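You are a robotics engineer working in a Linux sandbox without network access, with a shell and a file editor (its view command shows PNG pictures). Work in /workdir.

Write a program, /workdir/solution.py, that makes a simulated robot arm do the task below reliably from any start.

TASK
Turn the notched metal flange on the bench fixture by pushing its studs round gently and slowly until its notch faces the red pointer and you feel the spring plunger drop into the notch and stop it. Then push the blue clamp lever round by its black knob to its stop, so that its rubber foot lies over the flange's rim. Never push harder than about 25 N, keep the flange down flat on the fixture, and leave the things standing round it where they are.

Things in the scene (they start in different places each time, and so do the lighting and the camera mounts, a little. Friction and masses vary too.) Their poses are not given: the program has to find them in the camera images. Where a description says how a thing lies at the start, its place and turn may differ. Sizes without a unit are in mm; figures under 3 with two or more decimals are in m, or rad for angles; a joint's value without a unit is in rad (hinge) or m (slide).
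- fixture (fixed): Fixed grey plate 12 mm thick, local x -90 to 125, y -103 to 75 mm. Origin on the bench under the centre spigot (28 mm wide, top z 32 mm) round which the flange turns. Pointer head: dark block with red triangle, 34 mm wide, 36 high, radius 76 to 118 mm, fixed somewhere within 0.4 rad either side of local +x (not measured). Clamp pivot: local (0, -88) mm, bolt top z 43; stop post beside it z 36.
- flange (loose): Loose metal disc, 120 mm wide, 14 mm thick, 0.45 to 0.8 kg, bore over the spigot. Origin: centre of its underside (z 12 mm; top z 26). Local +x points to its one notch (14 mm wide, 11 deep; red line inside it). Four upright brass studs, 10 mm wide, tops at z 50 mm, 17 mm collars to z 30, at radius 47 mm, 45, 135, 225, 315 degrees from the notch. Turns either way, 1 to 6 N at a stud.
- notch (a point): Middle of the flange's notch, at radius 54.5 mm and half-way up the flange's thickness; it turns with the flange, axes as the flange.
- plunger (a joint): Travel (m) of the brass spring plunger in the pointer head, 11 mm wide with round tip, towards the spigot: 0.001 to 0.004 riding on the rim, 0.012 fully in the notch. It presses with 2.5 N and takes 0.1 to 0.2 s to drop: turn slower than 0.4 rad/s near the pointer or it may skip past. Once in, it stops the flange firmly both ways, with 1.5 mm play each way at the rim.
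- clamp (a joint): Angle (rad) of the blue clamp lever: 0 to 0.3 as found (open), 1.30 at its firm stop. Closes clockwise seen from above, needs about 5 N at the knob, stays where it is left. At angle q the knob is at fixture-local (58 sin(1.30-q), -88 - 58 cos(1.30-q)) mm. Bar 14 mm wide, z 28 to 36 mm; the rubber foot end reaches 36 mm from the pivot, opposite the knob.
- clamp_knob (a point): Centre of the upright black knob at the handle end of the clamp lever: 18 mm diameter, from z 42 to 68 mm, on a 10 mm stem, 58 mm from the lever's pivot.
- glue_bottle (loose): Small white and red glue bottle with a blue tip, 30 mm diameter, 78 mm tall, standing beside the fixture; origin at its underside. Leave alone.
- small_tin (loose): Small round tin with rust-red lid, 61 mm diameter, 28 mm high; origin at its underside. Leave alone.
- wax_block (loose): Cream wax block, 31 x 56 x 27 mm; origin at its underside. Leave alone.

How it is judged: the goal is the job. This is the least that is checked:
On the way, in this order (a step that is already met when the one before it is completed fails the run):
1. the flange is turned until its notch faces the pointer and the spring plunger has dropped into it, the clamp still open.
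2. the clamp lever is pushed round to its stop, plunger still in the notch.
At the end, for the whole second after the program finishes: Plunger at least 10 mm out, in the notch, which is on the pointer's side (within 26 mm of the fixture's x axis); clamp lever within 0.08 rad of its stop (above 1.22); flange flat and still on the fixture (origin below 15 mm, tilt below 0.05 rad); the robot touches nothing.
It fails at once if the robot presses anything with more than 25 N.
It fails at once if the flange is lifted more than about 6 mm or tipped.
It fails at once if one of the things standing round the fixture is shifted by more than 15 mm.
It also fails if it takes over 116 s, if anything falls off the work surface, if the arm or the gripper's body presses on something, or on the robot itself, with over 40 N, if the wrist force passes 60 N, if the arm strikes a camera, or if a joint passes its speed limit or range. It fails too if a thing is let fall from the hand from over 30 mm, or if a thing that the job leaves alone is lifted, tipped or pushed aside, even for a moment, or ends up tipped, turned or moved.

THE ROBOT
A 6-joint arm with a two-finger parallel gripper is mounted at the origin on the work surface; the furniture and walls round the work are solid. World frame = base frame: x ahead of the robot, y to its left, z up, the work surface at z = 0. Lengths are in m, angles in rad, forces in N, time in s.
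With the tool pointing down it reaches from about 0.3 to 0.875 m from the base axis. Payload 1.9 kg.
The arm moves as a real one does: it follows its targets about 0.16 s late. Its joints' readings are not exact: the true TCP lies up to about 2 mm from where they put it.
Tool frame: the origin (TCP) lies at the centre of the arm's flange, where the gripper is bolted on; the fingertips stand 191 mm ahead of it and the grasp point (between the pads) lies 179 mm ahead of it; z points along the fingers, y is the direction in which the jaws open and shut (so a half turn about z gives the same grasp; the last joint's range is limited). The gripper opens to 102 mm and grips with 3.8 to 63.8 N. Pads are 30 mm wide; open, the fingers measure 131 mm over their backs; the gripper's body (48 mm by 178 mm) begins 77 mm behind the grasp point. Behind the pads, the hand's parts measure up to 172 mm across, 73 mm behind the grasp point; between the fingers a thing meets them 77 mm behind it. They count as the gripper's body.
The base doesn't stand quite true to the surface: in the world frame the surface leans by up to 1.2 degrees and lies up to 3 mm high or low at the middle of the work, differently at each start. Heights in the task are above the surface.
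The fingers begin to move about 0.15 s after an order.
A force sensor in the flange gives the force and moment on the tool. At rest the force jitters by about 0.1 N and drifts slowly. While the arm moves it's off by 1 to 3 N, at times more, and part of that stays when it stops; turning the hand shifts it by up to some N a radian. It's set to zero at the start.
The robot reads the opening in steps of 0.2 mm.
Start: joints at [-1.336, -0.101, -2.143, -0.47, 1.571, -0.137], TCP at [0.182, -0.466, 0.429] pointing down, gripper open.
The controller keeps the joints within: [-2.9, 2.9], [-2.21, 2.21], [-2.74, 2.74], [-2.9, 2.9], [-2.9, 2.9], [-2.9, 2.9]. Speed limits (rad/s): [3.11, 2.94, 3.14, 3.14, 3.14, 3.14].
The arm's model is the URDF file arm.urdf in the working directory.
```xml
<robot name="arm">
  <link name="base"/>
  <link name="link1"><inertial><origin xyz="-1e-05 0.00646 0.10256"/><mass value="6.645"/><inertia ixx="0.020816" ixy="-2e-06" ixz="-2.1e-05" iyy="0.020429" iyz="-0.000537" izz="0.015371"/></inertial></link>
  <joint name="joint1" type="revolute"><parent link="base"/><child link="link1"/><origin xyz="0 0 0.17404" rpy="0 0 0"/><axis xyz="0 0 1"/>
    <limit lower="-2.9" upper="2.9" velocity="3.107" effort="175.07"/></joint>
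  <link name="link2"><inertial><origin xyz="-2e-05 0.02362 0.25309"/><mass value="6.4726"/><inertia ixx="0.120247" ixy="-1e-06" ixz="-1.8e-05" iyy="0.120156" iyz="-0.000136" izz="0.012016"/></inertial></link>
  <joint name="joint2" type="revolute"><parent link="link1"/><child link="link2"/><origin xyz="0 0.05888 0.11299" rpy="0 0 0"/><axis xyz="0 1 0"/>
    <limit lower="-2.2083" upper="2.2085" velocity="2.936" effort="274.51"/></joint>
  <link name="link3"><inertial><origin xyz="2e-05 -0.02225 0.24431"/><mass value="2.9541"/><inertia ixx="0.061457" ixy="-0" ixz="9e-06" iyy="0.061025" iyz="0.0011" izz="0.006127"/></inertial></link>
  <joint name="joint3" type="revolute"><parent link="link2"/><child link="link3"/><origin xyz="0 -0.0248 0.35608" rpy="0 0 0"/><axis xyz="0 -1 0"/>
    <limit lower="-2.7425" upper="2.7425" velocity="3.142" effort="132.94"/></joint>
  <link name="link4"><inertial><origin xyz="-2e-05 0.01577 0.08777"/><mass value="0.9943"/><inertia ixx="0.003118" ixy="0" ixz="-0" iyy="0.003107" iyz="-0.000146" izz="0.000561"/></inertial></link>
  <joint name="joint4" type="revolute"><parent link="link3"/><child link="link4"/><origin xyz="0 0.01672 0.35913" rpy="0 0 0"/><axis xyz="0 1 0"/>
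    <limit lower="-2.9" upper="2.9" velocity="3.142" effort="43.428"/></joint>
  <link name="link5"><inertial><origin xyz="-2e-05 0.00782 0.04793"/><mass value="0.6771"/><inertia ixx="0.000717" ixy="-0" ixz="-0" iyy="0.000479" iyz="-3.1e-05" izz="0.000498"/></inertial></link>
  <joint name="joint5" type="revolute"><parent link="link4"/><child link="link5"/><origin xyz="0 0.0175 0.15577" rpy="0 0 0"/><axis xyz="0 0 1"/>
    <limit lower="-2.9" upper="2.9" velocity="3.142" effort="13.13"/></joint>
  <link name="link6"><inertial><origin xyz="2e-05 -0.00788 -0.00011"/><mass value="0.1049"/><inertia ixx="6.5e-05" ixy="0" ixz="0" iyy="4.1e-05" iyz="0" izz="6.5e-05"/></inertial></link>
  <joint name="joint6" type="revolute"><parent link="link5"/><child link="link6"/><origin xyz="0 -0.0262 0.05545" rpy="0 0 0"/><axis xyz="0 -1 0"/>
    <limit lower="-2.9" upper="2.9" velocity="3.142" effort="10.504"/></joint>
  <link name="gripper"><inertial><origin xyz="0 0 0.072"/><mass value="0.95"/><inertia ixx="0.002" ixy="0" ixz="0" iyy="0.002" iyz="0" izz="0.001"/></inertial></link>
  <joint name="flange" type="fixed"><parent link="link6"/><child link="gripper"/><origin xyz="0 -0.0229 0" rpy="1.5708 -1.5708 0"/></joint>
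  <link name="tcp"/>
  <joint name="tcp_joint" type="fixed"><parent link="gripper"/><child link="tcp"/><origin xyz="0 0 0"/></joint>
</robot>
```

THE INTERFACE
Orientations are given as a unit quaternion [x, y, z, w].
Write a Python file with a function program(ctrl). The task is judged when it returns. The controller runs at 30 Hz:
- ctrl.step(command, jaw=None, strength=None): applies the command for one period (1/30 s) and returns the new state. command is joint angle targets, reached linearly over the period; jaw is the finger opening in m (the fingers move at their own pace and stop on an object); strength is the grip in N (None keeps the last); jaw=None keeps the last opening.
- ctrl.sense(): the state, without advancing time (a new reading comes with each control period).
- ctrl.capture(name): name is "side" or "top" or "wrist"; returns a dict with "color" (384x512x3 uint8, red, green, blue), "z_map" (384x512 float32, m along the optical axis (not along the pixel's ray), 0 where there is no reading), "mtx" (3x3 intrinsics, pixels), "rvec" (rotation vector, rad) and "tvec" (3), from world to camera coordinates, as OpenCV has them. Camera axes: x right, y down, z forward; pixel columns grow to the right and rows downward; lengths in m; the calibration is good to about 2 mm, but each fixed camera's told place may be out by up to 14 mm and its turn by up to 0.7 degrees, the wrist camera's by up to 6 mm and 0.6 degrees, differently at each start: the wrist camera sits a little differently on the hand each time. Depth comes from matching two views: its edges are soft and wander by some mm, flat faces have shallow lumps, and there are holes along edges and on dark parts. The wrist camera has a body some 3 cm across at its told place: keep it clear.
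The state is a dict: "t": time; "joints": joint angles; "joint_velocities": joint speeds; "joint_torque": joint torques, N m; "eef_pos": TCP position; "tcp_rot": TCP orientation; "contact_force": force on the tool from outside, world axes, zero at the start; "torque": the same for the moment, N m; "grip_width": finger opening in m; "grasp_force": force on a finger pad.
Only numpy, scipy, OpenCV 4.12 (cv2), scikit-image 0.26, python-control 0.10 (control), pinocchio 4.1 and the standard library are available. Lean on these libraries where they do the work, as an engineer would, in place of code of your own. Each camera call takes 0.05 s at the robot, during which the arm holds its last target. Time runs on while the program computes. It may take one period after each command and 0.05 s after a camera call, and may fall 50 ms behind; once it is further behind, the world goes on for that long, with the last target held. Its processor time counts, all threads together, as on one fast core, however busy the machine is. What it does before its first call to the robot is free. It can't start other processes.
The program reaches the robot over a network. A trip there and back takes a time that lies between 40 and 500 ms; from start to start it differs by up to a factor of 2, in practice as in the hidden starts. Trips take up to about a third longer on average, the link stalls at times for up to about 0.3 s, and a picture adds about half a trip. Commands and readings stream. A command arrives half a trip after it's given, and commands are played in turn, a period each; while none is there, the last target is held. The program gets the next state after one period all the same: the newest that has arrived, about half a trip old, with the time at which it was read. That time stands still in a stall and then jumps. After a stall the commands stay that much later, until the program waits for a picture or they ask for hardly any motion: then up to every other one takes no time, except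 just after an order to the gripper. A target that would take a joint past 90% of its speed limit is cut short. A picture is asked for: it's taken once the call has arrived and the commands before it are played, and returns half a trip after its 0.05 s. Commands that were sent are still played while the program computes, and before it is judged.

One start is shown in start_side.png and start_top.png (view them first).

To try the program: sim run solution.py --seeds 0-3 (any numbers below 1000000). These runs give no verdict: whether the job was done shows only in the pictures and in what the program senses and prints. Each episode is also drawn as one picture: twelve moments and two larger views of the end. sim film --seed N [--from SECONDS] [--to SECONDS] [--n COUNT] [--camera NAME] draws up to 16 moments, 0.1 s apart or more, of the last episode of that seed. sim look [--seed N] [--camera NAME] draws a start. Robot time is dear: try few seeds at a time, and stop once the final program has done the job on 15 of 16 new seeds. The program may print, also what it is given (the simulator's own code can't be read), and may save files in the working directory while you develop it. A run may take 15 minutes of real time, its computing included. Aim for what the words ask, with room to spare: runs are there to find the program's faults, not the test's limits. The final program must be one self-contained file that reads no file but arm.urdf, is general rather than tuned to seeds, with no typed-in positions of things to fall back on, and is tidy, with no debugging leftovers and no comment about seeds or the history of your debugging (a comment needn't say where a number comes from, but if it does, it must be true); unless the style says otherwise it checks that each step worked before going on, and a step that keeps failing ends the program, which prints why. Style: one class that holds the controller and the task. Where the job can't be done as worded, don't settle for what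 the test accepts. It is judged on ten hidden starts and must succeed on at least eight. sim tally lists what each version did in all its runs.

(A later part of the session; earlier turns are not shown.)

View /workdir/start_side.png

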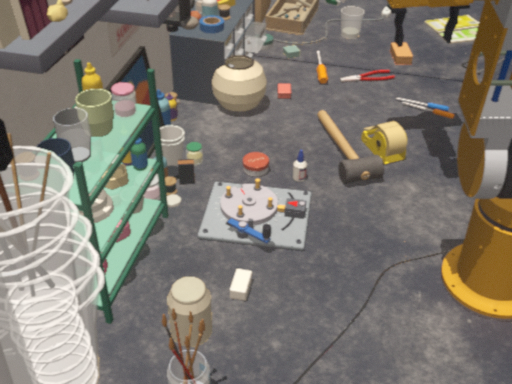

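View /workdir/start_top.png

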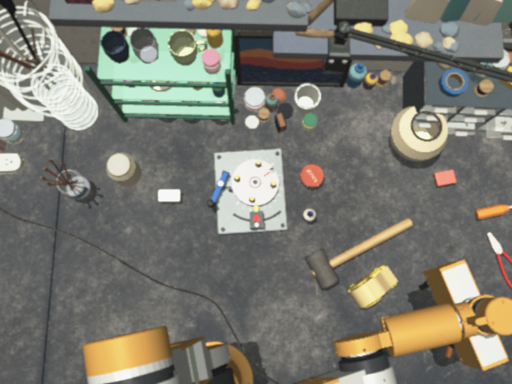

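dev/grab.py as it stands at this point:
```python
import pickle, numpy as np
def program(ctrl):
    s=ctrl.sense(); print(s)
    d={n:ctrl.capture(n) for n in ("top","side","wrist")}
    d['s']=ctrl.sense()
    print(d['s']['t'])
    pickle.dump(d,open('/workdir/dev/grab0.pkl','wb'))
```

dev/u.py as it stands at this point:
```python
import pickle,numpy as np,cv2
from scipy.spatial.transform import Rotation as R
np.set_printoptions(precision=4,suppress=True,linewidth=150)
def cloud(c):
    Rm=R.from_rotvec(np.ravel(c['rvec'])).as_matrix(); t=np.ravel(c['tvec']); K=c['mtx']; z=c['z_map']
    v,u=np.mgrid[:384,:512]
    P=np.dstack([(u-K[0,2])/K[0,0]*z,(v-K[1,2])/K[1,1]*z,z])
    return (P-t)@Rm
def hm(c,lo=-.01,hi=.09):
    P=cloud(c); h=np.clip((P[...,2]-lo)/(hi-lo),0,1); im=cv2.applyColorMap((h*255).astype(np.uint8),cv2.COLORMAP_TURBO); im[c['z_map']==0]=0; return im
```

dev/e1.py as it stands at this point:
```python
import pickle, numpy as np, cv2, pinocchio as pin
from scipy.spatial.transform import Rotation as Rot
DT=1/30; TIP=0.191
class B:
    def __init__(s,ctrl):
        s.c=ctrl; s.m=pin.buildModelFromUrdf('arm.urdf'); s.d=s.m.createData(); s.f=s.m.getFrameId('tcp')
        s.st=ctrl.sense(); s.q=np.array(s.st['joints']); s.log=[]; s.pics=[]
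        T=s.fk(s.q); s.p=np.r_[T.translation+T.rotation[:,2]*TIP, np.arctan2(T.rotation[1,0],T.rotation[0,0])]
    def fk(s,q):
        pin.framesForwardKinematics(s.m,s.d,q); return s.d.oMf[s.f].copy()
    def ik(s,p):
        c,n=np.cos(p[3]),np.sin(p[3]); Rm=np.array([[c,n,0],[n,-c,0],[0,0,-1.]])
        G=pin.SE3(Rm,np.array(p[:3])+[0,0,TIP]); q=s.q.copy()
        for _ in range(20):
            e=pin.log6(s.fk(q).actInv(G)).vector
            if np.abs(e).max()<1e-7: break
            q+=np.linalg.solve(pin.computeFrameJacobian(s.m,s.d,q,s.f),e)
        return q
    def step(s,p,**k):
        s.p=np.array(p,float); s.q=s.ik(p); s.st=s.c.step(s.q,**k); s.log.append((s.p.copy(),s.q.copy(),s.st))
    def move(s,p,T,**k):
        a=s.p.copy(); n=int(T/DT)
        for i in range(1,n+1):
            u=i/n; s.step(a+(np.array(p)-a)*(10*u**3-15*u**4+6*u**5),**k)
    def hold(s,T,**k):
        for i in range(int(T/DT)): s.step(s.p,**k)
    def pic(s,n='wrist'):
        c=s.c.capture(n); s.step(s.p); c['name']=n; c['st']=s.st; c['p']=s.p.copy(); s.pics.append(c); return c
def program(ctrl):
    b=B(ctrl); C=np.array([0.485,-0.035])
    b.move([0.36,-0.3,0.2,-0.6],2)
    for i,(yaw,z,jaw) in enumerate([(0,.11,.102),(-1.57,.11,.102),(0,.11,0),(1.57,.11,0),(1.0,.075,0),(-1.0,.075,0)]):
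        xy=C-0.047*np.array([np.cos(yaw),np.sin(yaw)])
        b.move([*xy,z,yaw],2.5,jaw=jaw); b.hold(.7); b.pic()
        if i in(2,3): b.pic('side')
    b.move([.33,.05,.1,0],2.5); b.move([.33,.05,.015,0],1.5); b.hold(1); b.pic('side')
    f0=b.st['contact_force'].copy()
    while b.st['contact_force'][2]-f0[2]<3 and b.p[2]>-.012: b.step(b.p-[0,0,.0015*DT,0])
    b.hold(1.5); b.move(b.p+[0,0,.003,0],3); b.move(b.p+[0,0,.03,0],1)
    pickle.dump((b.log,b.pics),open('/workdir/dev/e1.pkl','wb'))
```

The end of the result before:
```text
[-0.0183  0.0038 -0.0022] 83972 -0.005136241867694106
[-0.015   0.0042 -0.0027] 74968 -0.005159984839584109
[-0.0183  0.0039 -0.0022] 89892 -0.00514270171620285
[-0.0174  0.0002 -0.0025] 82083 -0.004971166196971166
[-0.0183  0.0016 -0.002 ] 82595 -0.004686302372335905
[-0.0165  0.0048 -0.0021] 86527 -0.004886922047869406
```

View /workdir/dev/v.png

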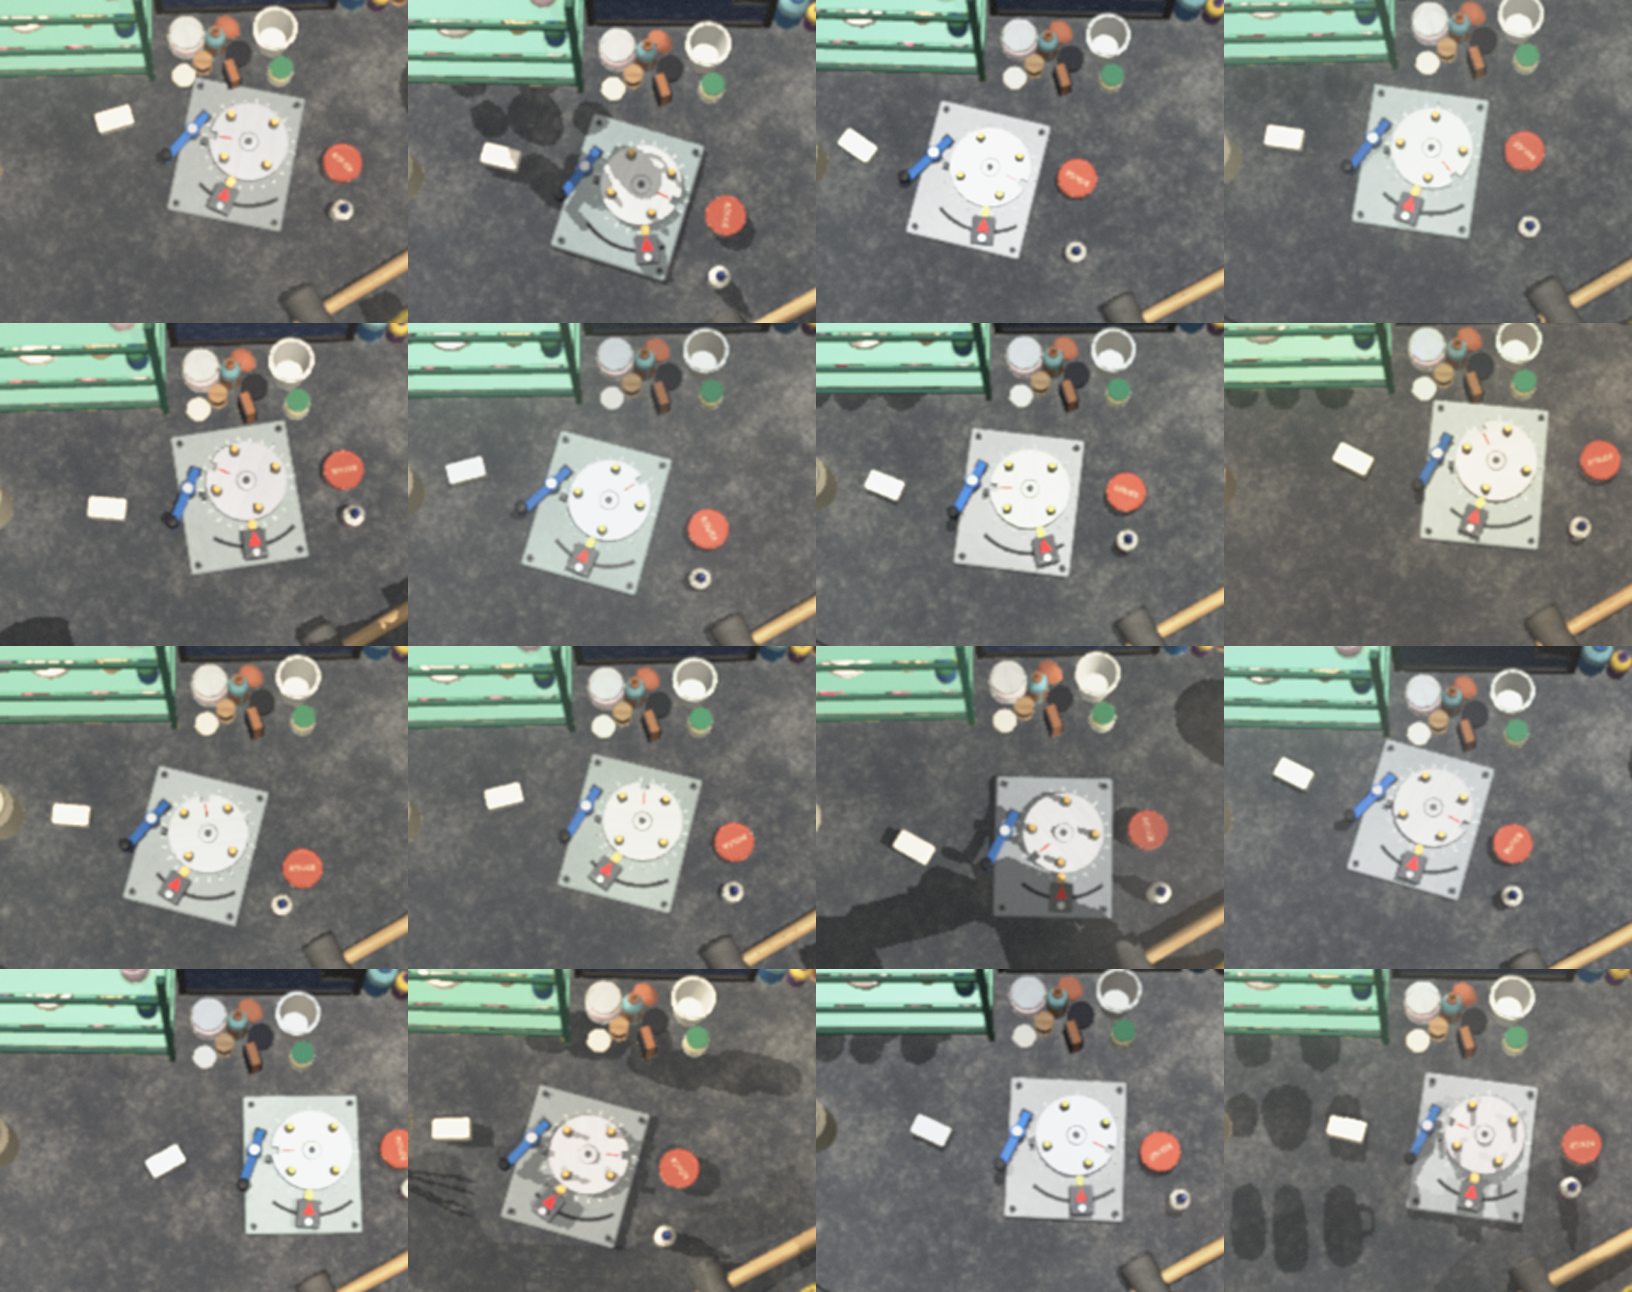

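```bash
cd /workdir; cat > dev/grab.py <<'E'
import pickle, time
def program(ctrl):
    d={n:ctrl.capture(n) for n in ("top",)}
    pickle.dump(d,open('/workdir/dev/top_%d.pkl'%time.time_ns(),'wb'))
E
for s in 10 14 20 21; do sim run dev/grab.py --seeds $s | head -1; mv dev/top_1???????????*.pkl dev/t$s.pkl; done; cp dev/grab0.pkl dev/t1.pkl
cd dev; cat > a.py <<'E'
from u import *
def disc(P,ok):
    cell=.003; lo=np.array([.2,-.5]); n=(200,334)
    Q=P[ok]; ij=((Q[:,:2]-lo)/cell).astype(int); k=(ij>=0).all(1)&(ij<n).all(1); ij=ij[k]; h=np.clip(Q[k,2],-.03,.08)
    S=[]
    for p in range(3):
        g=np.zeros(n); np.add.at(g,tuple(ij.T),h**p); S.append(g)
    r=np.hypot(*np.mgrid[-25:26,-25:26])*cell; A=(r<.056)*1.; B=((r>.064)&(r<.074))*1.; T=A*.026+B*.012; W=A+B
    f=lambda g,k:cv2.filter2D(g,-1,k,borderType=cv2.BORDER_CONSTANT)
    N=f(S[0],W)+1e-6; m=(f(S[1],W)-f(S[0],T))/N; v=(f(S[2],W)-2*f(S[1],T)+f(S[0],T*T))/N-m*m
    v[(N<.5*N.max())|(abs(m)>.025)]=1
    i=np.unravel_index(v.argmin(),n); b=v[i]; v2=v.copy(); v2[max(0,i[0]-15):i[0]+15,max(0,i[1]-15):i[1]+15]=1
    return lo+(np.array(i)+.5)*cell,m[i],b**.5,v2.min()**.5
ims=[]
for s in (1,10,14,20,21):
    c=pickle.load(open(f't{s}.pkl','rb'))['top']; P=cloud(c); ok=c['z_map']>0
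    C,m,a,b=disc(P,ok); print(s,C,m,a,b)
    Q=P[ok]; Q=Q[np.argsort(Q[:,2])]; im=np.zeros((300,300),np.uint8); ij=(150-(Q[:,:2]-C)/.002).astype(int); k=(ij>=0).all(1)&(ij<300).all(1)
    im[ij[k,0],ij[k,1]]=np.clip(Q[k,2]/.4*255+10,0,255); im=cv2.dilate(im,np.ones((2,2))); im=cv2.applyColorMap(im,cv2.COLORMAP_TURBO)
    for r in(60,125,146): cv2.circle(im,(150,150),r//2,(255,255,255))
    ims.append(cv2.resize(im,None,fx=1.8,fy=1.8))
    hi=Q[(Q[:,2]>.11)&(Q[:,2]<.4)&(Q[:,0]>.4)]; d=np.hypot(*(hi[:,:2]-C).T); print('  nearest',np.sort(d)[[0,5,20]],hi[d.argmin()])
cv2.imwrite('v.png',np.vstack([np.hstack(ims[:3]),np.hstack(ims[3:]+[ims[0]*0])]))
E
python a.py
```

View /workdir/dev/v.png

```text
seed 10: ran (1.65 s)
seed 14: ran (1.58 s)
seed 20: ran (1.62 s)
seed 21: ran (1.61 s)
1 [ 0.6575 -0.0995] 0.02465567719198064 0.03713129700466353 0.037668235454322886
  nearest [0.011  0.0115 0.0146] [ 0.6666 -0.1056  0.387 ]
10 [ 0.6455 -0.1475] 0.02451153289590068 0.03507877636459109 0.03589484070350673
  nearest [0.0271 0.0278 0.0287] [ 0.6717 -0.1543  0.3991]
14 [ 0.2555 -0.4265] 0.024929449970673832 0.0342230493777631 0.03461128490007647
  nearest [0.3056 0.3081 0.3108] [ 0.5589 -0.463   0.1134]
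20 [ 0.6305 -0.1535] 0.02499586669598311 0.03337300784411035 0.036618728879846525
  nearest [0.0361 0.0395 0.0439] [ 0.6662 -0.1587  0.3993]
21 [0.5915 0.3865] 0.024880021134925823 0.033442141474773306 1.0
  nearest [0.0171 0.0184 0.021 ] [0.6081 0.3823 0.2703]
```

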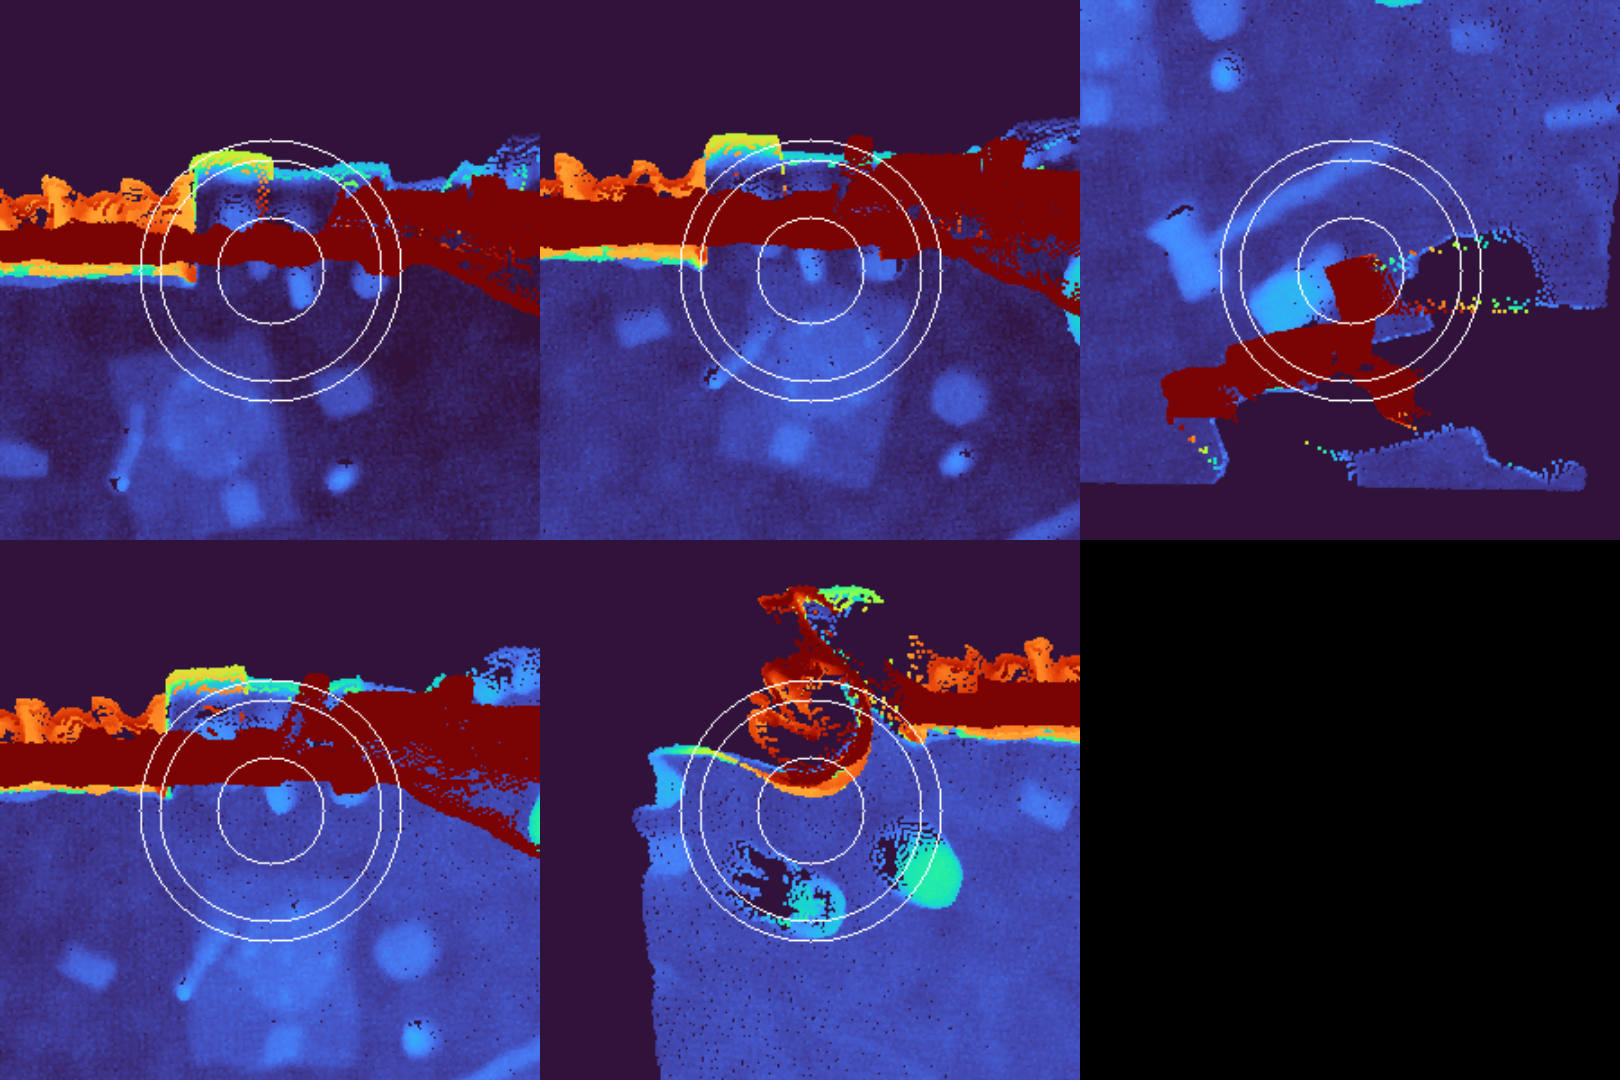

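```bash
cd /workdir/dev; python - <<'E'
s=open('a.py').read()
s=s.replace("    r=np.hypot(*np.mgrid","    V=(S[0]>0)*1.; H=S[1]/np.maximum(S[0],1); S=[V,H,H*H]\n    r=np.hypot(*np.mgrid").replace("-.03,.08","-.05,.1").replace("N<.5*N.max()","N<.7*W.sum()").replace("abs(m)>.025","abs(m)>.035")
open('a.py','w').write(s)
E
python a.py
```

View /workdir/dev/v.png

```text
1 [ 0.4895 -0.0335] -0.005126110121394912 0.004134361936112768 0.005450933564694786
  nearest [0.1582 0.1596 0.1606] [ 0.646  -0.0106  0.116 ]
10 [ 0.5405 -0.1685] 0.00038164046316104303 0.0040876858669097555 0.005544068633245112
  nearest [0.1285 0.1304 0.1317] [ 0.669  -0.1678  0.3995]
14 [ 0.5375 -0.1355] 0.0056735533709090435 0.00446783885282195 0.005607822172290905
  nearest [0.1282 0.13   0.1324] [ 0.6624 -0.1066  0.3969]
20 [ 0.4685 -0.1745] 0.009388327911834455 0.004178938387813667 0.0052890799921737645
  nearest [0.1926 0.1941 0.1961] [ 0.6515 -0.2347  0.3997]
21 [ 0.5465 -0.0935] 0.01566326542206032 0.004073237889852667 0.005604818557188369
  nearest [0.1413 0.1423 0.1444] [ 0.6642 -0.0153  0.1236]
```

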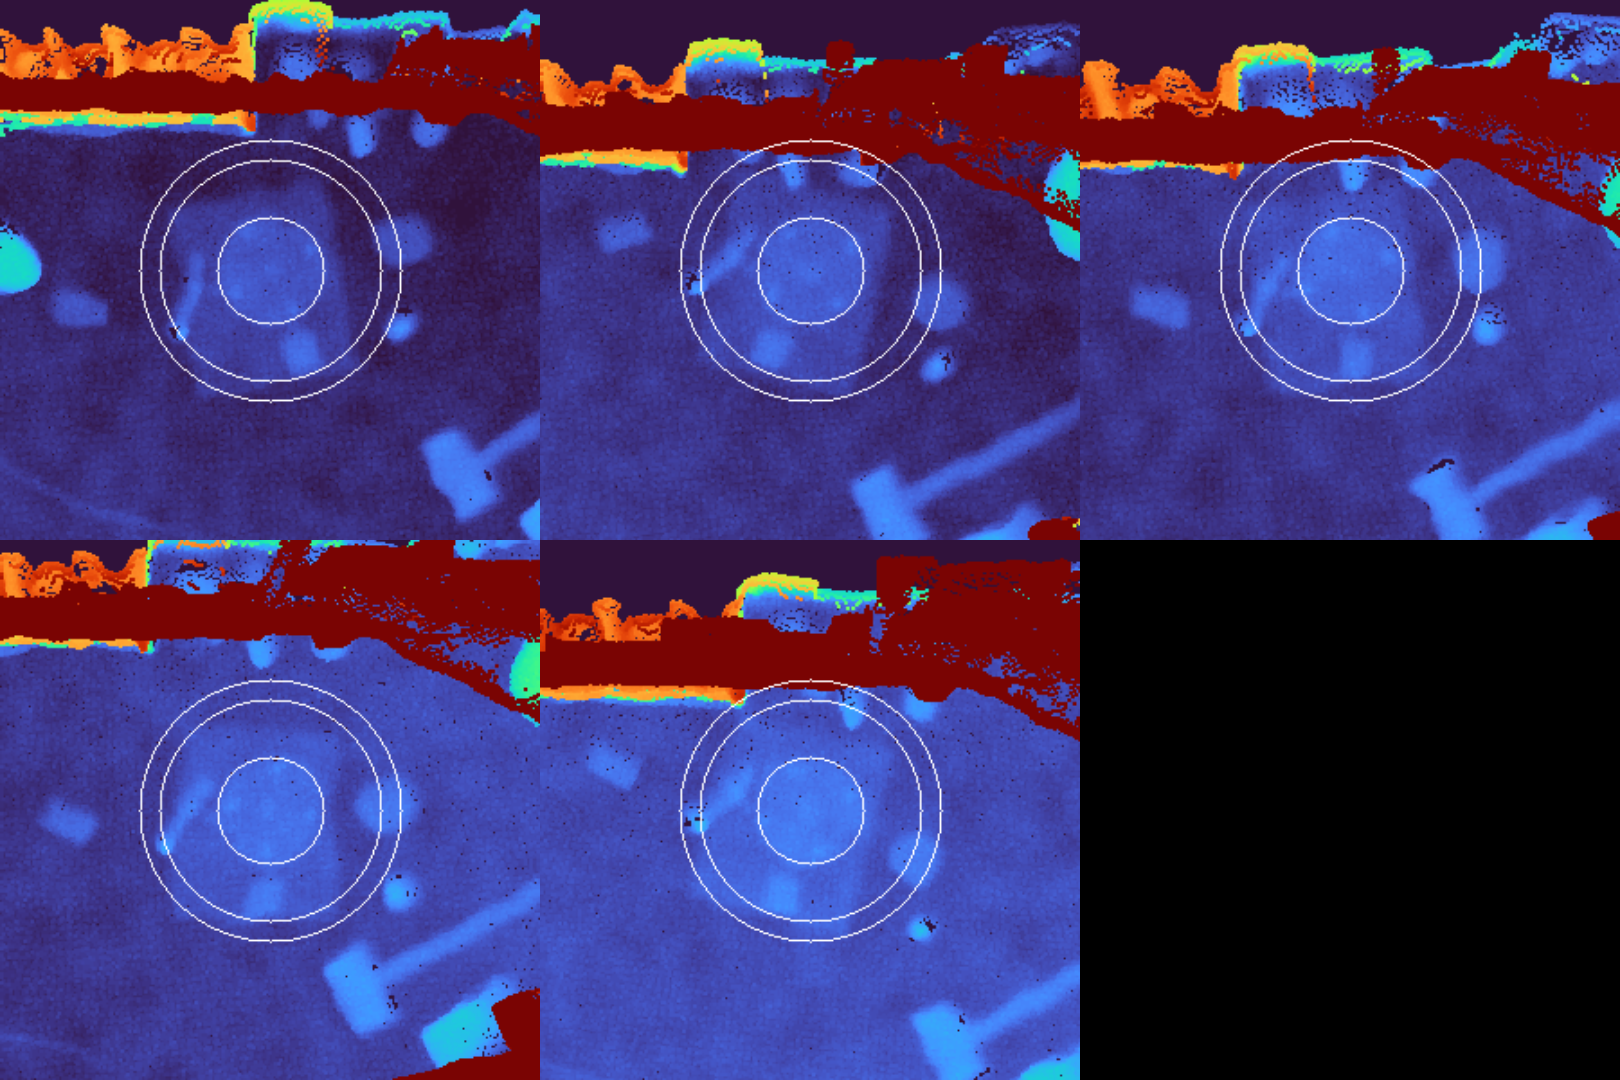

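```bash
cd /workdir; cat > solution.py <<'E'
"""Index the notched flange against its spring plunger, then close the clamp lever.

The top camera finds the fixture roughly and maps the furniture round it; the wrist
camera measures it. Studs and knob are pushed along their circles with the back of a
finger: quickly to just short of the stop, then at a creep until the stop is felt.

Units are m, rad, N and s. Points in the bench plane are complex numbers x + iy, in a
bench frame whose origin lies under the spigot.
"""
from types import SimpleNamespace

import cv2
import numpy as np
import pinocchio as pin
from scipy import ndimage
from scipy.spatial.transform import Rotation

PERIOD = 1 / 30

# Arm and hand (lengths in the tool frame)
JOINT_LIMITS = np.array([2.9, 2.21, 2.74, 2.9, 2.9, 2.9]) - 0.02
TIP_Z = 0.191
FINGER_THICKNESS = 0.0098
FINGER_SIDE_X = 0.015
BODY_SIDE_X = 0.024
BODY_EDGE_Z = 0.092         # lower edge of the orange housing
JAW, STRENGTH = 0.010, 10.0
HAND_OUTLINE = np.array(
    [(x, y, z) for x in (-0.024, 0.024) for y in np.linspace(-0.089, 0.089, 7) for z in (0.02, 0.106)]
    + [(0.085 + x, y, 0.04) for x in (-0.02, 0.02) for y in (-0.03, 0.02)])

# Fixture (heights above the bench)
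PLATE_Z, FLANGE_Z, POINTER_Z, BAR_Z, BOLT_Z = 0.012, 0.026, 0.036, 0.036, 0.043
STUD_CIRCLE, STUD_RADIUS, STUD_MID_Z = 0.047, 0.005, 0.040
STUD_ANGLES = np.radians([45, 135, 225, 315])
RIM_RADIUS, NOTCH_PLAY = 0.060, 0.025
PIVOT_DISTANCE, KNOB_CIRCLE, KNOB_RADIUS, CLAMP_STOP = 0.088, 0.058, 0.009, 1.30

# Pushing (distances and speeds along the circle of the stud or knob)
STUD_PUSH_Z, KNOB_PUSH_Z, HOVER_Z, VIEW_Z = 0.036, 0.051, 0.090, 0.115
STUD_LEANS, KNOB_LEANS = (0.07, 0.2), (0.07, 0.2, 0.35, 0.5)
LONGEST_STROKE = np.radians(105)
ENTRY_GAP, PAUSE_BEFORE_STOP, CREEP_BEFORE_STOP, CREEP_PAST_STOP = 0.008, 0.011, 0.0025, 0.004
PUSH_SPEED, SLOW_SPEED, CREEP_SPEED = 0.014, 0.004, 0.0007
STOP_FORCE = 3.5            # above the sliding friction
JAM_FORCE = 13.0            # change of force that ends any move near the fixture
WANTED_CLEARANCE, LEAST_CLEARANCE = 0.030, 0.005
TRIES = 3


def wrap(angle):
    return (angle + np.pi) % (2 * np.pi) - np.pi


def unit(angle):
    return np.exp(1j * angle)


def ease(u):
    """Minimum-jerk progress; its peak rate is 1.875."""
    return u ** 3 * (10 - 15 * u + 6 * u * u)


def require(condition, problem):
    if not condition:
        raise RuntimeError(problem)


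class FlangeTask:
    def __init__(self, ctrl):
        self.model = pin.buildModelFromUrdf("arm.urdf")
        self.data = self.model.createData()
        self.tcp = self.model.getFrameId("tcp")
        self.ctrl = ctrl
        self.state = ctrl.sense()
        self.q = np.array(self.state["joints"])
        self.bench = pin.SE3.Identity()
        self.camera_error = np.zeros(3)     # of the wrist camera's told place, tool frame
        self.obstacles = None
        self.lever_side = None              # direction from the spigot to the clamp pivot
        self.pointer = None                 # direction from the spigot to the pointer

    # ---------------------------------------------------------------- the job

    def run(self):
        self.find_fixture()
        self.index_flange()
        self.close_clamp()

    def find_fixture(self):
        """Set the bench frame, the lever's side and the obstacle map."""
        top, centre, level = self.retry(self.rough_fix)
        self.bench.translation = np.array([centre.real, centre.imag, 0.0])
        offset, height = top.xy - centre, top.z - level
        tall = top.valid & (abs(offset) < 0.3) & (height > 0.06) & (height < 0.38)
        self.obstacles = np.unique(np.round(
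            np.c_[offset[tall].real, offset[tall].imag, height[tall]] / 0.005), axis=0) * 0.005

        self.go_to_view(0.05)
        self.retry(self.calibrate_camera)
        self.retry(self.level_bench)

    def index_flange(self):
        """Turn the flange, stroke by stroke, until the plunger is felt and seen in the notch."""
        felt, tries = False, 0
        while True:
            self.go_to_view(0.05)
            notch, seated = self.retry(self.survey_flange)
            turn = wrap(self.pointer - notch)
            print(f"notch {np.degrees(turn):.1f} deg from the pointer, plunger {'in' if seated else 'out'}")
            if seated and felt:
                return
            require(tries < TRIES, "the plunger does not lock the flange")
            tries += 1
            sense = 1 if turn > 0 else -1
            if abs(turn) > LONGEST_STROKE:
                stroke = self.plan_stud_stroke(notch, turn / 2)
                self.enter(stroke)
                self.sweep(stroke, stroke.end, PUSH_SPEED)
                self.leave(stroke)
                notch, turn = notch + turn / 2, turn / 2
            stroke = self.plan_stud_stroke(notch, turn + sense * NOTCH_PLAY)
            felt = self.push_to_stop(stroke, lambda: self.flange_turn_left(stroke))

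    def close_clamp(self):
        """Push the lever round until its stop is felt and it is seen to lie there."""
        felt, tries = False, 0
        while True:
            self.go_to_view(0.01)
            pivot, handle, seated = self.retry(self.survey_clamp)
            turn = wrap(self.lever_side - handle)
            print(f"clamp at {CLAMP_STOP + turn:.3f} rad, plunger {'in' if seated else 'out'}")
            require(seated, "the plunger has left the notch")
            if felt and abs(turn) < 0.04:
                return
            require(tries < TRIES, "the clamp lever does not reach its stop")
            tries += 1
            stroke = self.clearest([
                self.stroke(pivot, KNOB_CIRCLE, KNOB_RADIUS, KNOB_PUSH_Z, handle, min(turn, -1e-3), lean)
                for lean in KNOB_LEANS])
            felt = self.push_to_stop(stroke, lambda: self.clamp_turn_left(pivot))

    def retry(self, measure):
        """Repeat a measurement that fails, with a new picture each time."""
        for _ in range(TRIES - 1):
            try:
                return measure()
            except RuntimeError as problem:
                print(f"looking again: {problem}")
        return measure()

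    # ---------------------------------------------------------------- planning

    @staticmethod
    def stroke(centre, radius, peg_radius, height, start, turn, lean):
        """A push on a peg (stud or knob) that circles round centre, from angle start."""
        return SimpleNamespace(centre=centre, radius=radius, peg_radius=peg_radius, height=height,
                               start=start, end=start + turn, sense=np.sign(turn), lean=lean, angle=None)

    def plan_stud_stroke(self, notch, turn):
        """Prefer the most upright hand, and the stud that travels nearest to the robot."""
        to_robot = np.arctan2(*-self.bench.translation[1::-1])
        starts = sorted(notch + STUD_ANGLES, key=lambda a: abs(wrap(a + turn / 2 - to_robot)))
        return self.clearest([self.stroke(0, STUD_CIRCLE, STUD_RADIUS, STUD_PUSH_Z, start, turn, lean)
                              for lean in STUD_LEANS for start in starts[:2]])

    def clearest(self, strokes):
        """The first stroke with ample room, or else the one with the most."""
        room = [min(self.clearance(stroke), WANTED_CLEARANCE) for stroke in strokes]
        require(max(room) > LEAST_CLEARANCE, "no room or reach for the hand to push")
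        return strokes[int(np.argmax(room))]

    def clearance(self, stroke):
        """Least distance from the hand to the obstacles, each taken as solid down to the bench."""
        least = np.inf
        entry = stroke.start - stroke.sense * ENTRY_GAP / stroke.radius
        for angle in np.linspace(entry, stroke.end + stroke.sense * 0.1, 7):
            pose = self.push_pose(stroke, angle)
            try:
                self.solve(pose)
            except RuntimeError:
                return -np.inf
            gap = (HAND_OUTLINE @ pose.rotation.T + pose.translation)[:, None] - self.obstacles
            gap[..., 2] = np.maximum(gap[..., 2], 0)
            least = np.linalg.norm(gap, axis=2).min(initial=least)
        return least

    @staticmethod
    def tool_pose(xy, height, yaw, roll=0.0):
        """TCP pose in the bench frame for fingertips at xy and height, tool x towards yaw."""
        rotation = Rotation.from_euler("ZX", [yaw, np.pi + roll]).as_matrix()
        return pin.SE3(rotation, np.array([xy.real, xy.imag, height]) - TIP_Z * rotation[:, 2])

    def push_pose(self, stroke, angle, height=None):
        """Finger against a peg at angle, camera towards the centre, fingertip leading."""
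        behind = stroke.peg_radius + (FINGER_THICKNESS + JAW / 2) * np.cos(stroke.lean)
        xy = stroke.centre + (stroke.radius - 1j * stroke.sense * behind) * unit(angle)
        return self.tool_pose(xy, height or stroke.height, angle + np.pi, -stroke.sense * stroke.lean)

    # ---------------------------------------------------------------- pushing

    def push_to_stop(self, stroke, turn_left):
        """Push the peg up to its stop and withdraw. Returns whether the stop was felt."""
        per_metre = stroke.sense / stroke.radius
        self.enter(stroke)
        pause = stroke.end - PAUSE_BEFORE_STOP * per_metre
        friction = None
        if (pause - stroke.start) / per_metre > 0.003:
            self.sweep(stroke, pause, PUSH_SPEED)
            stroke.end = pause + self.retry(turn_left)
            forces = self.sweep(stroke, stroke.end - CREEP_BEFORE_STOP * per_metre, SLOW_SPEED)
            friction = np.median(forces[len(forces) // 4:])
        else:
            friction = self.push_force(stroke) + 6.0
            self.sweep(stroke, stroke.end - CREEP_BEFORE_STOP * per_metre, SLOW_SPEED)
        felt = self.creep(stroke, friction + STOP_FORCE)
        self.leave(stroke)
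        return felt

    def enter(self, stroke):
        stroke.angle = stroke.start - stroke.sense * ENTRY_GAP / stroke.radius
        self.travel(self.push_pose(stroke, stroke.angle, HOVER_Z))
        self.hold(0.3)
        self.change_height(stroke, HOVER_Z, stroke.height, 1.8)
        self.hold(0.3)

    def leave(self, stroke):
        self.sweep(stroke, stroke.angle - stroke.sense * 0.005 / stroke.radius, PUSH_SPEED, guarded=False)
        self.change_height(stroke, stroke.height, HOVER_Z, 1.0, guarded=False)

    def change_height(self, stroke, start, end, duration, guarded=True):
        rest = self.state["contact_force"]
        for u in self.progress(duration):
            self.send(self.solve(self.push_pose(stroke, stroke.angle, start + (end - start) * u)))

    def sweep(self, stroke, end, speed, guarded=True):
        """Move along the circle at speed, with soft ends. Returns the push forces read."""
        steps = max(1, round(abs(end - stroke.angle) * stroke.radius / speed / PERIOD))
        rate = np.convolve(np.ones(steps), np.hanning(14))
        forces = []
        for angle in stroke.angle + (end - stroke.angle) * np.cumsum(rate) / rate.sum():
            self.push_at(stroke, angle)
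            forces.append(self.push_force(stroke))
        return forces

    def creep(self, stroke, stop_force):
        """Advance one small step per fresh reading until the force shows the stop."""
        forces, read_at = [], None
        while stroke.sense * (stroke.angle - stroke.end) * stroke.radius < CREEP_PAST_STOP:
            fresh, read_at = self.state["t"] != read_at, self.state["t"]
            self.push_at(stroke, stroke.angle + fresh * stroke.sense * CREEP_SPEED * PERIOD / stroke.radius)
            forces.append(self.push_force(stroke))
            if len(forces) >= 3 and min(forces[-3:]) > stop_force:
                return True
        return False

    def push_at(self, stroke, angle):
        stroke.angle = angle
        self.send(self.solve(self.push_pose(stroke, angle)))

    def push_force(self, stroke):
        """Force reading against the direction of the push, the sensor's offset included."""
        ahead = 1j * stroke.sense * unit(stroke.angle)
        return -self.state["contact_force"][:2] @ np.array([ahead.real, ahead.imag])

    # ---------------------------------------------------------------- the arm

    def forward(self, q):
        pin.framesForwardKinematics(self.model, self.data, q)
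        return self.data.oMf[self.tcp].copy()

    def solve(self, pose):
        """Joint angles for a TCP pose in the bench frame, by Newton's method."""
        goal = self.bench * pose
        q = self.q.copy()
        q[0] = np.arctan2(goal.translation[1], goal.translation[0])
        q[5] = wrap(q[0] - np.arctan2(goal.rotation[1, 0], goal.rotation[0, 0]))
        for _ in range(50):
            error = pin.log6(self.forward(q).actInv(goal)).vector
            if np.abs(error).max() < 1e-7:
                require(np.all(np.abs(q) < JOINT_LIMITS), "a pose lies beyond the joint limits")
                return q
            step = np.linalg.solve(pin.computeFrameJacobian(self.model, self.data, q, self.tcp), error)
            q += step / max(1.0, np.abs(step).max() / 0.3)
        raise RuntimeError("a pose lies out of reach")

    def send(self, q):
        self.q = q
        self.state = self.ctrl.step(q, jaw=JAW, strength=STRENGTH)

    def hold(self, duration):
        for _ in range(round(duration / PERIOD)):
            self.send(self.q)

    @staticmethod
    def progress(duration):
        return ease(np.linspace(0, 1, round(duration / PERIOD) + 1)[1:])

    def travel(self, pose):
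        """Free move, straight in joint space."""
        start, goal = self.q, self.solve(pose)
        turns = np.abs(goal - start)
        for u in self.progress(max(0.8, 2.2 * turns[:4].max(), 1.2 * turns.max())):
            self.send(start + (goal - start) * u)

    def go_to_view(self, back):
        """Look down with the camera on the lever's side and the hand drawn towards the pointer."""
        self.travel(self.tool_pose((-back + 0.045j) * unit(self.lever_side), VIEW_Z, self.lever_side))

    # ---------------------------------------------------------------- vision

    def picture(self, name="wrist"):
        """A picture with its colour masks, rays and depth points in the bench frame."""
        if name == "wrist":
            self.hold(0.4)
        shot = self.ctrl.capture(name)
        rotation = Rotation.from_rotvec(np.ravel(shot["rvec"])).as_matrix()
        camera = pin.SE3(rotation, np.ravel(shot["tvec"]).astype(float)).inverse()
        if name == "wrist":
            camera.translation = camera.translation - self.forward(self.q).rotation @ self.camera_error
        camera = self.bench.actInv(camera)
        row, column = np.indices(shot["z_map"].shape)
        rays = np.dstack([column, row, np.ones_like(row)]) @ (camera.rotation @ np.linalg.inv(shot["mtx"])).T
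        eye = camera.translation.copy()
        points = eye + rays * shot["z_map"][..., None]
        hue, saturation, value = cv2.split(cv2.cvtColor(shot["color"], cv2.COLOR_RGB2HSV))
        vivid = (saturation > 80) & (value > 50)
        return SimpleNamespace(
            eye=eye, rays=rays, points=points, valid=shot["z_map"] > 0,
            xy=points[..., 0] + 1j * points[..., 1], z=points[..., 2],
            red=vivid & ((hue < 8) | (hue > 170)), brass=vivid & (hue >= 8) & (hue < 36),
            blue=vivid & (hue > 95) & (hue < 125))

    @staticmethod
    def at_height(view, height):
        """Where each pixel's ray meets a level plane."""
        reach = (height - view.eye[2]) / view.rays[..., 2]
        return view.eye[0] + 1j * view.eye[1] + (view.rays[..., 0] + 1j * view.rays[..., 1]) * reach

    @staticmethod
    def find_disc(view, middle, span):
        """Match the flange-on-plate profile to the height map, near the blue lever.

        Returns the disc's centre and the level of the bench under it."""
        cell = 0.003
        bins = np.arange(-span, span, cell)
        low = view.valid & (view.z < 0.1)

        def grid(mask, weights=None):
            xy = view.xy[mask] - middle
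            return np.histogram2d(xy.real, xy.imag, [bins, bins], weights=weights)[0]

        def total(image, kernel):
            return cv2.filter2D(image, -1, kernel.astype(float), borderType=cv2.BORDER_CONSTANT)

        count = cv2.blur(grid(low), (3, 3))
        seen = (count > 0.2).astype(float)
        height = seen * cv2.blur(grid(low, view.z[low]), (3, 3)) / np.maximum(count, 0.2)
        radius = np.hypot(*np.mgrid[-45:46, -45:46]) * cell
        profile = FLANGE_Z * (radius < 0.055) + PLATE_Z * ((radius > 0.065) & (radius < 0.075))
        support = profile > 0
        cells = total(seen, support) + 1e-6
        level = (total(height, support) - total(seen, profile)) / cells
        misfit = (total(height ** 2, support) - 2 * total(height, profile)
                  + total(seen, profile ** 2)) / cells - level ** 2
        blue_area = total((grid(low & view.blue) > 0) * cell ** 2, (radius > 0.07) & (radius < 0.135))
        misfit[(cells < 0.7 * support.sum()) | (np.abs(level) > 0.035) | (blue_area < 2e-4)] = np.inf
        i, j = np.unravel_index(np.argmin(misfit), misfit.shape)
        require(misfit[i, j] < 0.0055 ** 2, "the flange is not to be seen")
        return middle + complex(bins[i] + cell / 2, bins[j] + cell / 2), level[i, j]

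    def rough_fix(self):
        top = self.picture("top")
        centre, level = self.find_disc(top, 0.45, 0.45)
        bar = self.at_height(top, level + BAR_Z) - centre
        bar = bar[top.blue & (abs(bar) > 0.065) & (abs(bar) < 0.135) & (top.z < level + 0.05)]
        require(bar.size > 20, "the blue lever is not to be seen")
        self.lever_side = np.angle(np.median(bar.real) + 1j * np.median(bar.imag))
        return top, centre, level

    def calibrate_camera(self):
        """Correct the wrist camera's told place by where it sees the hand itself."""
        view = self.picture()
        tool = self.bench.actInv(self.forward(self.q))
        x, y, z = np.moveaxis((view.points - tool.translation) @ tool.rotation, 2, 0)
        hand = view.valid & (z < TIP_Z + 0.01)
        fingers = hand & (z > TIP_Z - 0.025) & (z < TIP_Z - 0.005) & (np.abs(y) < 0.03) & (x > 0.005)
        housing = hand & view.brass & (z < BODY_EDGE_Z + 0.015) & (np.abs(y) < 0.04)
        require(fingers.sum() > 50 and housing.sum() > 1000, "the wrist camera does not see the hand")
        eye, rays = (view.eye - tool.translation) @ tool.rotation, view.rays @ tool.rotation

        def on_side(side_x):
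            return eye + rays * ((side_x - eye[0]) / np.minimum(rays[..., :1], -1e-6))

        finger_x = np.median(x[fingers])
        on_finger = on_side(finger_x)
        outline = hand & (np.abs(on_finger[..., 2] - TIP_Z + 0.015) < 0.008) & (np.abs(on_finger[..., 1]) < 0.03)
        solid = cv2.morphologyEx(view.brass.astype(np.uint8), cv2.MORPH_OPEN, np.ones((3, 9))) > 0
        parts = ndimage.label(solid)[0]
        face = parts == np.bincount(parts[housing]).argmax()
        on_housing = on_side(np.median(x[housing]))
        edge = np.where(face, on_housing[..., 2], 0).max(axis=0)[housing.any(axis=0)]
        error = np.array([finger_x - FINGER_SIDE_X,
                          np.percentile(on_finger[outline, 1], [5, 95]).mean(),
                          np.median(edge) - BODY_EDGE_Z])
        require(np.abs(error).max() < 0.012, "the wrist camera's view of the hand makes no sense")
        self.camera_error += error

    def level_bench(self):
        """Put the bench frame under the flange, parallel to its top, the plate and the bench."""
        view = self.picture()
        centre, level = self.find_disc(view, 0, 0.2)
        near = view.valid & (abs(view.xy - centre) < 0.2)
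        xy, z = view.xy[near][::5] - centre, view.z[near][::5]
        terms = np.c_[xy.real, xy.imag, np.ones(len(z))]
        plane, faces = np.array([0, 0, level]), np.array([0, PLATE_Z, FLANGE_Z])
        for reach, band in ((0.055, 0.004), (0.055, 0.002), (0.11, 0.002), (0.2, 0.002)):
            above = z - terms @ plane
            face = faces[np.abs(above[:, None] - faces).argmin(axis=1)]
            flat = (abs(xy) < reach) & (np.abs(above - face) < band)
            plane = np.linalg.lstsq(terms[flat], (z - face)[flat], rcond=None)[0]
        require(np.hypot(*plane[:2]) < 0.05 and abs(plane[2]) < 0.015, "the fixture's plane makes no sense")
        self.bench = self.bench * pin.SE3(Rotation.from_rotvec([plane[1], -plane[0], 0]).as_matrix(),
                                          np.array([centre.real, centre.imag, plane[2]]))

    def see_flange(self, view):
        """The flange's centre and the notch's direction: the studs, told apart by the red line."""
        xy = self.at_height(view, STUD_MID_Z)
        holes_filled = cv2.dilate(np.where(view.valid, view.z, 0).astype(np.float32), np.ones((3, 3)))
        mask = view.brass & (np.abs(abs(xy) - STUD_CIRCLE) < 0.016) & (holes_filled > FLANGE_Z + 0.002)
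        labels, count = ndimage.label(cv2.morphologyEx(mask.astype(np.uint8), cv2.MORPH_OPEN, np.ones((3, 3))))
        blobs = [xy[labels == i] for i in range(1, count + 1)]
        studs = np.array([b.mean() for b in blobs if b.size > 50 and abs(abs(b.mean()) - STUD_CIRCLE) < 0.007])
        top = self.at_height(view, FLANGE_Z)
        line = top[view.red & (abs(top) > 0.02) & (abs(top) < 0.052)]
        require(line.size > 15, "the flange's red line is not to be seen")
        notch = np.angle(np.median(line.real) + 1j * np.median(line.imag))
        while len(studs) >= 3:
            pattern = STUD_CIRCLE * unit(STUD_ANGLES[((np.angle(studs) - notch) // (np.pi / 2)).astype(int) % 4])
            turn = np.angle(np.vdot(pattern - pattern.mean(), studs - studs.mean()))
            centres = studs - pattern * unit(turn)
            miss = abs(centres - centres.mean())
            if miss.max() < 0.001:
                return centres.mean(), turn
            studs = np.delete(studs, miss.argmax())
        raise RuntimeError("the flange's studs are not to be seen")

    def plunger_seated(self, view, centre):
        """Whether the brass plunger reaches well inside the flange's rim."""
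        xy = (self.at_height(view, FLANGE_Z - 0.004) - centre) * unit(-self.pointer)
        plunger = view.brass & (np.abs(xy.imag) < 0.003) & (xy.real > 0.044) & (xy.real < 0.072) & (view.z < 0.028)
        return plunger.sum() > 20 and np.percentile(xy.real[plunger], 3) < RIM_RADIUS - 0.008

    def survey_flange(self):
        """Centre the bench frame on the studs and find the pointer, the notch and the plunger."""
        view = self.picture()
        centre, notch = self.see_flange(view)
        xy = self.at_height(view, POINTER_Z) - centre
        triangle = xy[view.red & (abs(xy) > 0.076) & (abs(xy) < 0.118) & (np.abs(view.z - POINTER_Z) < 0.005)
                      & (np.abs(wrap(np.angle(xy) - self.lever_side - np.pi / 2)) < 0.9)]
        require(triangle.size > 60, "the red pointer is not to be seen")
        self.pointer = np.angle(triangle.mean())
        seated = self.plunger_seated(view, centre) and abs(wrap(notch - self.pointer)) < 3 * NOTCH_PLAY
        self.bench = self.bench * pin.SE3(np.eye(3), np.array([centre.real, centre.imag, 0]))
        return notch, seated

    def flange_turn_left(self, stroke):
        notch = self.see_flange(self.picture())[1]
        return wrap(self.pointer - notch) + stroke.sense * NOTCH_PLAY

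    def see_handle(self, view, pivot):
        """Direction of the lever's handle, from the middles of the bar either side of the hub."""
        xy = self.at_height(view, BAR_Z) - pivot
        bar = xy[view.blue & (abs(xy) > 0.015) & (abs(xy) < 0.042)]
        require(bar.size > 150, "the blue lever is not to be seen")
        axis = np.angle(np.mean((bar - bar.mean()) ** 2)) / 2
        half_open = self.lever_side + CLAMP_STOP / 2
        return half_open + wrap(2 * (axis - half_open)) / 2

    def survey_clamp(self):
        """Find the pivot bolt and the handle's direction, and check the plunger."""
        view = self.picture()
        xy = self.at_height(view, BOLT_Z)
        bolt = ~view.blue & view.valid & (np.abs(view.z - BOLT_Z) < 0.003)
        bolt &= (np.abs(abs(xy) - PIVOT_DISTANCE) < 0.01) & (np.abs(wrap(np.angle(xy) - self.lever_side)) < 0.4)
        require(bolt.sum() > 40, "the clamp's pivot is not to be seen")
        pivot = np.median(xy[bolt].real) + 1j * np.median(xy[bolt].imag)
        for _ in range(4):
            pivot = xy[~view.blue & (abs(xy - pivot) < 0.009)].mean()
        require(abs(abs(pivot) - PIVOT_DISTANCE) < 0.004, "the clamp's pivot is not where it should be")
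        self.lever_side = np.angle(pivot)
        return pivot, self.see_handle(view, pivot), self.plunger_seated(view, 0)

    def clamp_turn_left(self, pivot):
        return wrap(self.lever_side - self.see_handle(self.picture(), pivot))


def program(ctrl):
    try:
        FlangeTask(ctrl).run()
        print("done: flange indexed and clamp closed")
    except RuntimeError as problem:
        print(f"gave up: {problem}")
E
cat > dev/mk.sh <<'X'
#!/bin/bash
# builds dev/rec.py = solution + recorder
cd /workdir; sed 's/^def program(ctrl)/def _program(ctrl)/' solution.py > dev/rec.py
cat >> dev/rec.py <<'E'

import pickle, time, traceback
class Rec:
    def __init__(s,c): s.c=c; s.log=[]; s.pics=[]; s.tag=''; s.task=None; s.stroke=None
    def sense(s): return s.c.sense()
    def step(s,q,**k):
        st=s.c.step(q,**k); S=s.stroke
        s.log.append((s.tag,np.array(q),st,None if S is None else dict(vars(S)))); return st
    def capture(s,n):
        c=s.c.capture(n); T=s.task
        s.pics.append(dict(c,name=n,q=T.q.copy(),bench=T.bench.homogeneous.copy(),err=T.camera_error.copy(),side=T.lever_side,pointer=T.pointer,i=len(s.log))); return c
def program(ctrl):
    r=Rec(ctrl); T=r.task=FlangeTask(r)
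    def spy(name,show):
        f=getattr(T,name)
        def g(*a,**k):
            old=r.tag; r.tag=old+'/'+name
            if name=='enter': r.stroke=a[0]
            try: out=f(*a,**k)
            finally: r.tag=old
            if show: print('  [%.1f]'%T.state['t'],name,show(out,a))
            return out
        setattr(T,name,g)
    for n in('sweep','leave','travel','change_height'): spy(n,None)
    spy('enter',lambda o,a:(round(a[0].start,2),round(a[0].end,2),a[0].lean))
    spy('creep',lambda o,a:(o,'past end mm',round((a[0].angle-a[0].end)*a[0].sense*a[0].radius*1e3,2)))
    spy('calibrate_camera',lambda o,a:(T.camera_error*1e3).round(1)); spy('level_bench',lambda o,a:T.bench.translation.round(4))
    spy('flange_turn_left',lambda o,a:round(o*a[0].sense*47,2)); spy('clamp_turn_left',lambda o,a:round(-o*58,2))
    cl=T.clearest
    def cl2(ss):
        o=cl(ss); print('  clearance',round(T.clearance(o)*1e3)); return o
    T.clearest=cl2
    try:
        T.run(); print('done')
        if 'extra' in globals(): extra(T,r)
    except Exception: print(traceback.format_exc()[-600:])
    finally: pickle.dump((r.log,r.pics),open('/workdir/dev/rec_%d.pkl'%time.time_ns(),'wb'))
E
[ -n "$EXTRA" ] && cat $EXTRA >> dev/rec.py
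for s in "$@"; do sim run dev/rec.py --seeds $s; mv dev/rec_1*.pkl dev/r$s.pkl; done
X
chmod +x dev/mk.sh
cat > dev/off.py <<'E'
import sys,pickle,numpy as np,time; sys.path.insert(0,'/workdir')
import os; os.chdir('/workdir')
from solution import *
np.set_printoptions(precision=4,suppress=True,linewidth=150)
class Fake:
    shot=None
    def sense(s): return dict(joints=np.array([-1.336,-0.101,-2.143,-0.47,1.571,-0.137]),t=0,contact_force=np.zeros(3))
    def step(s,*a,**k): return s.sense()
    def capture(s,n): return s.shot
E
cd dev; python - <<'E'
from off import *
for s in (1,10,14,20,21):
    f=Fake(); T=FlangeTask(f); f.shot=pickle.load(open(f'dev/t{s}.pkl','rb'))['top']; t=time.time(); _,c,l=T.rough_fix(); print(s,c,l,T.lever_side,time.time()-t)
log,pics=pickle.load(open('dev/e1.pkl','rb'))
for c in [c for c in pics if c['name']=='wrist'][2:]:
    f=Fake(); T=FlangeTask(f); f.shot=c; T.q=c['st']['joints']; T.bench.translation=np.array([.4895,-.0335,0]); T.lever_side=1.7
    try:
        T.calibrate_camera(); T.level_bench(); print(T.camera_error,T.bench.translation,T.bench.rotation[:,2])
        print(T.survey_flange(),T.pointer,T.bench.translation); p,h,_=T.survey_clamp(); print(abs(p),T.lever_side,h)
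    except RuntimeError as e: print(e)
st=T.stroke(0,.047,.005,.036,np.pi,1,.3); print(T.push_pose(st,np.pi))
E
```

```text
1 (0.49050000000000044-0.03149999999999964j) -0.005097789939894666 1.9266854270617695 0.2957437038421631
10 (0.5415000000000005-0.16649999999999976j) 0.00046369233661777915 1.4846858711207203 0.16724753379821777
14 (0.5385000000000004-0.13349999999999973j) 0.005704003091887332 1.8762706491463756 0.13083839416503906
20 (0.4695000000000004-0.17549999999999977j) 0.009367817341812997 1.6674344482369725 0.11764240264892578
21 (0.5475000000000005-0.0944999999999997j) 0.015575312632300987 1.4478627110950788 0.10635495185852051
[-0.0025 -0.0041  0.004 ] [ 0.495  -0.046  -0.0003] [ 0.018  -0.0048  0.9998]
(np.float64(-0.24746719993130017), np.False_) -2.7612931423022826 [ 0.4983 -0.0494 -0.0004]
0.08824213060794815 1.7564900827148582 2.9743830384528884
[-0.0025 -0.0043  0.004 ] [ 0.495  -0.049  -0.0002] [ 0.0186 -0.0012  0.9998]
(np.float64(-0.24545136497089007), np.False_) -2.759786777405476 [ 0.4985 -0.0497 -0.0003]
0.08868939376776051 1.764858863124023 2.970523433952983
the flange is not to be seen
[-0.0025 -0.0042  0.004 ] [ 0.501  -0.055  -0.0004] [ 0.0171 -0.0052  0.9998]
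(np.float64(-0.245968519761061), np.False_) -2.757208670538782 [ 0.4985 -0.0495 -0.0003]
0.08736606174817634 1.7622337701522846 2.9779137122874992
  R =
           1  -2.3399e-16 -7.23816e-17
-2.44929e-16    -0.955336     -0.29552
           0      0.29552    -0.955336
  p =    -0.047 0.0755833  0.218469
```

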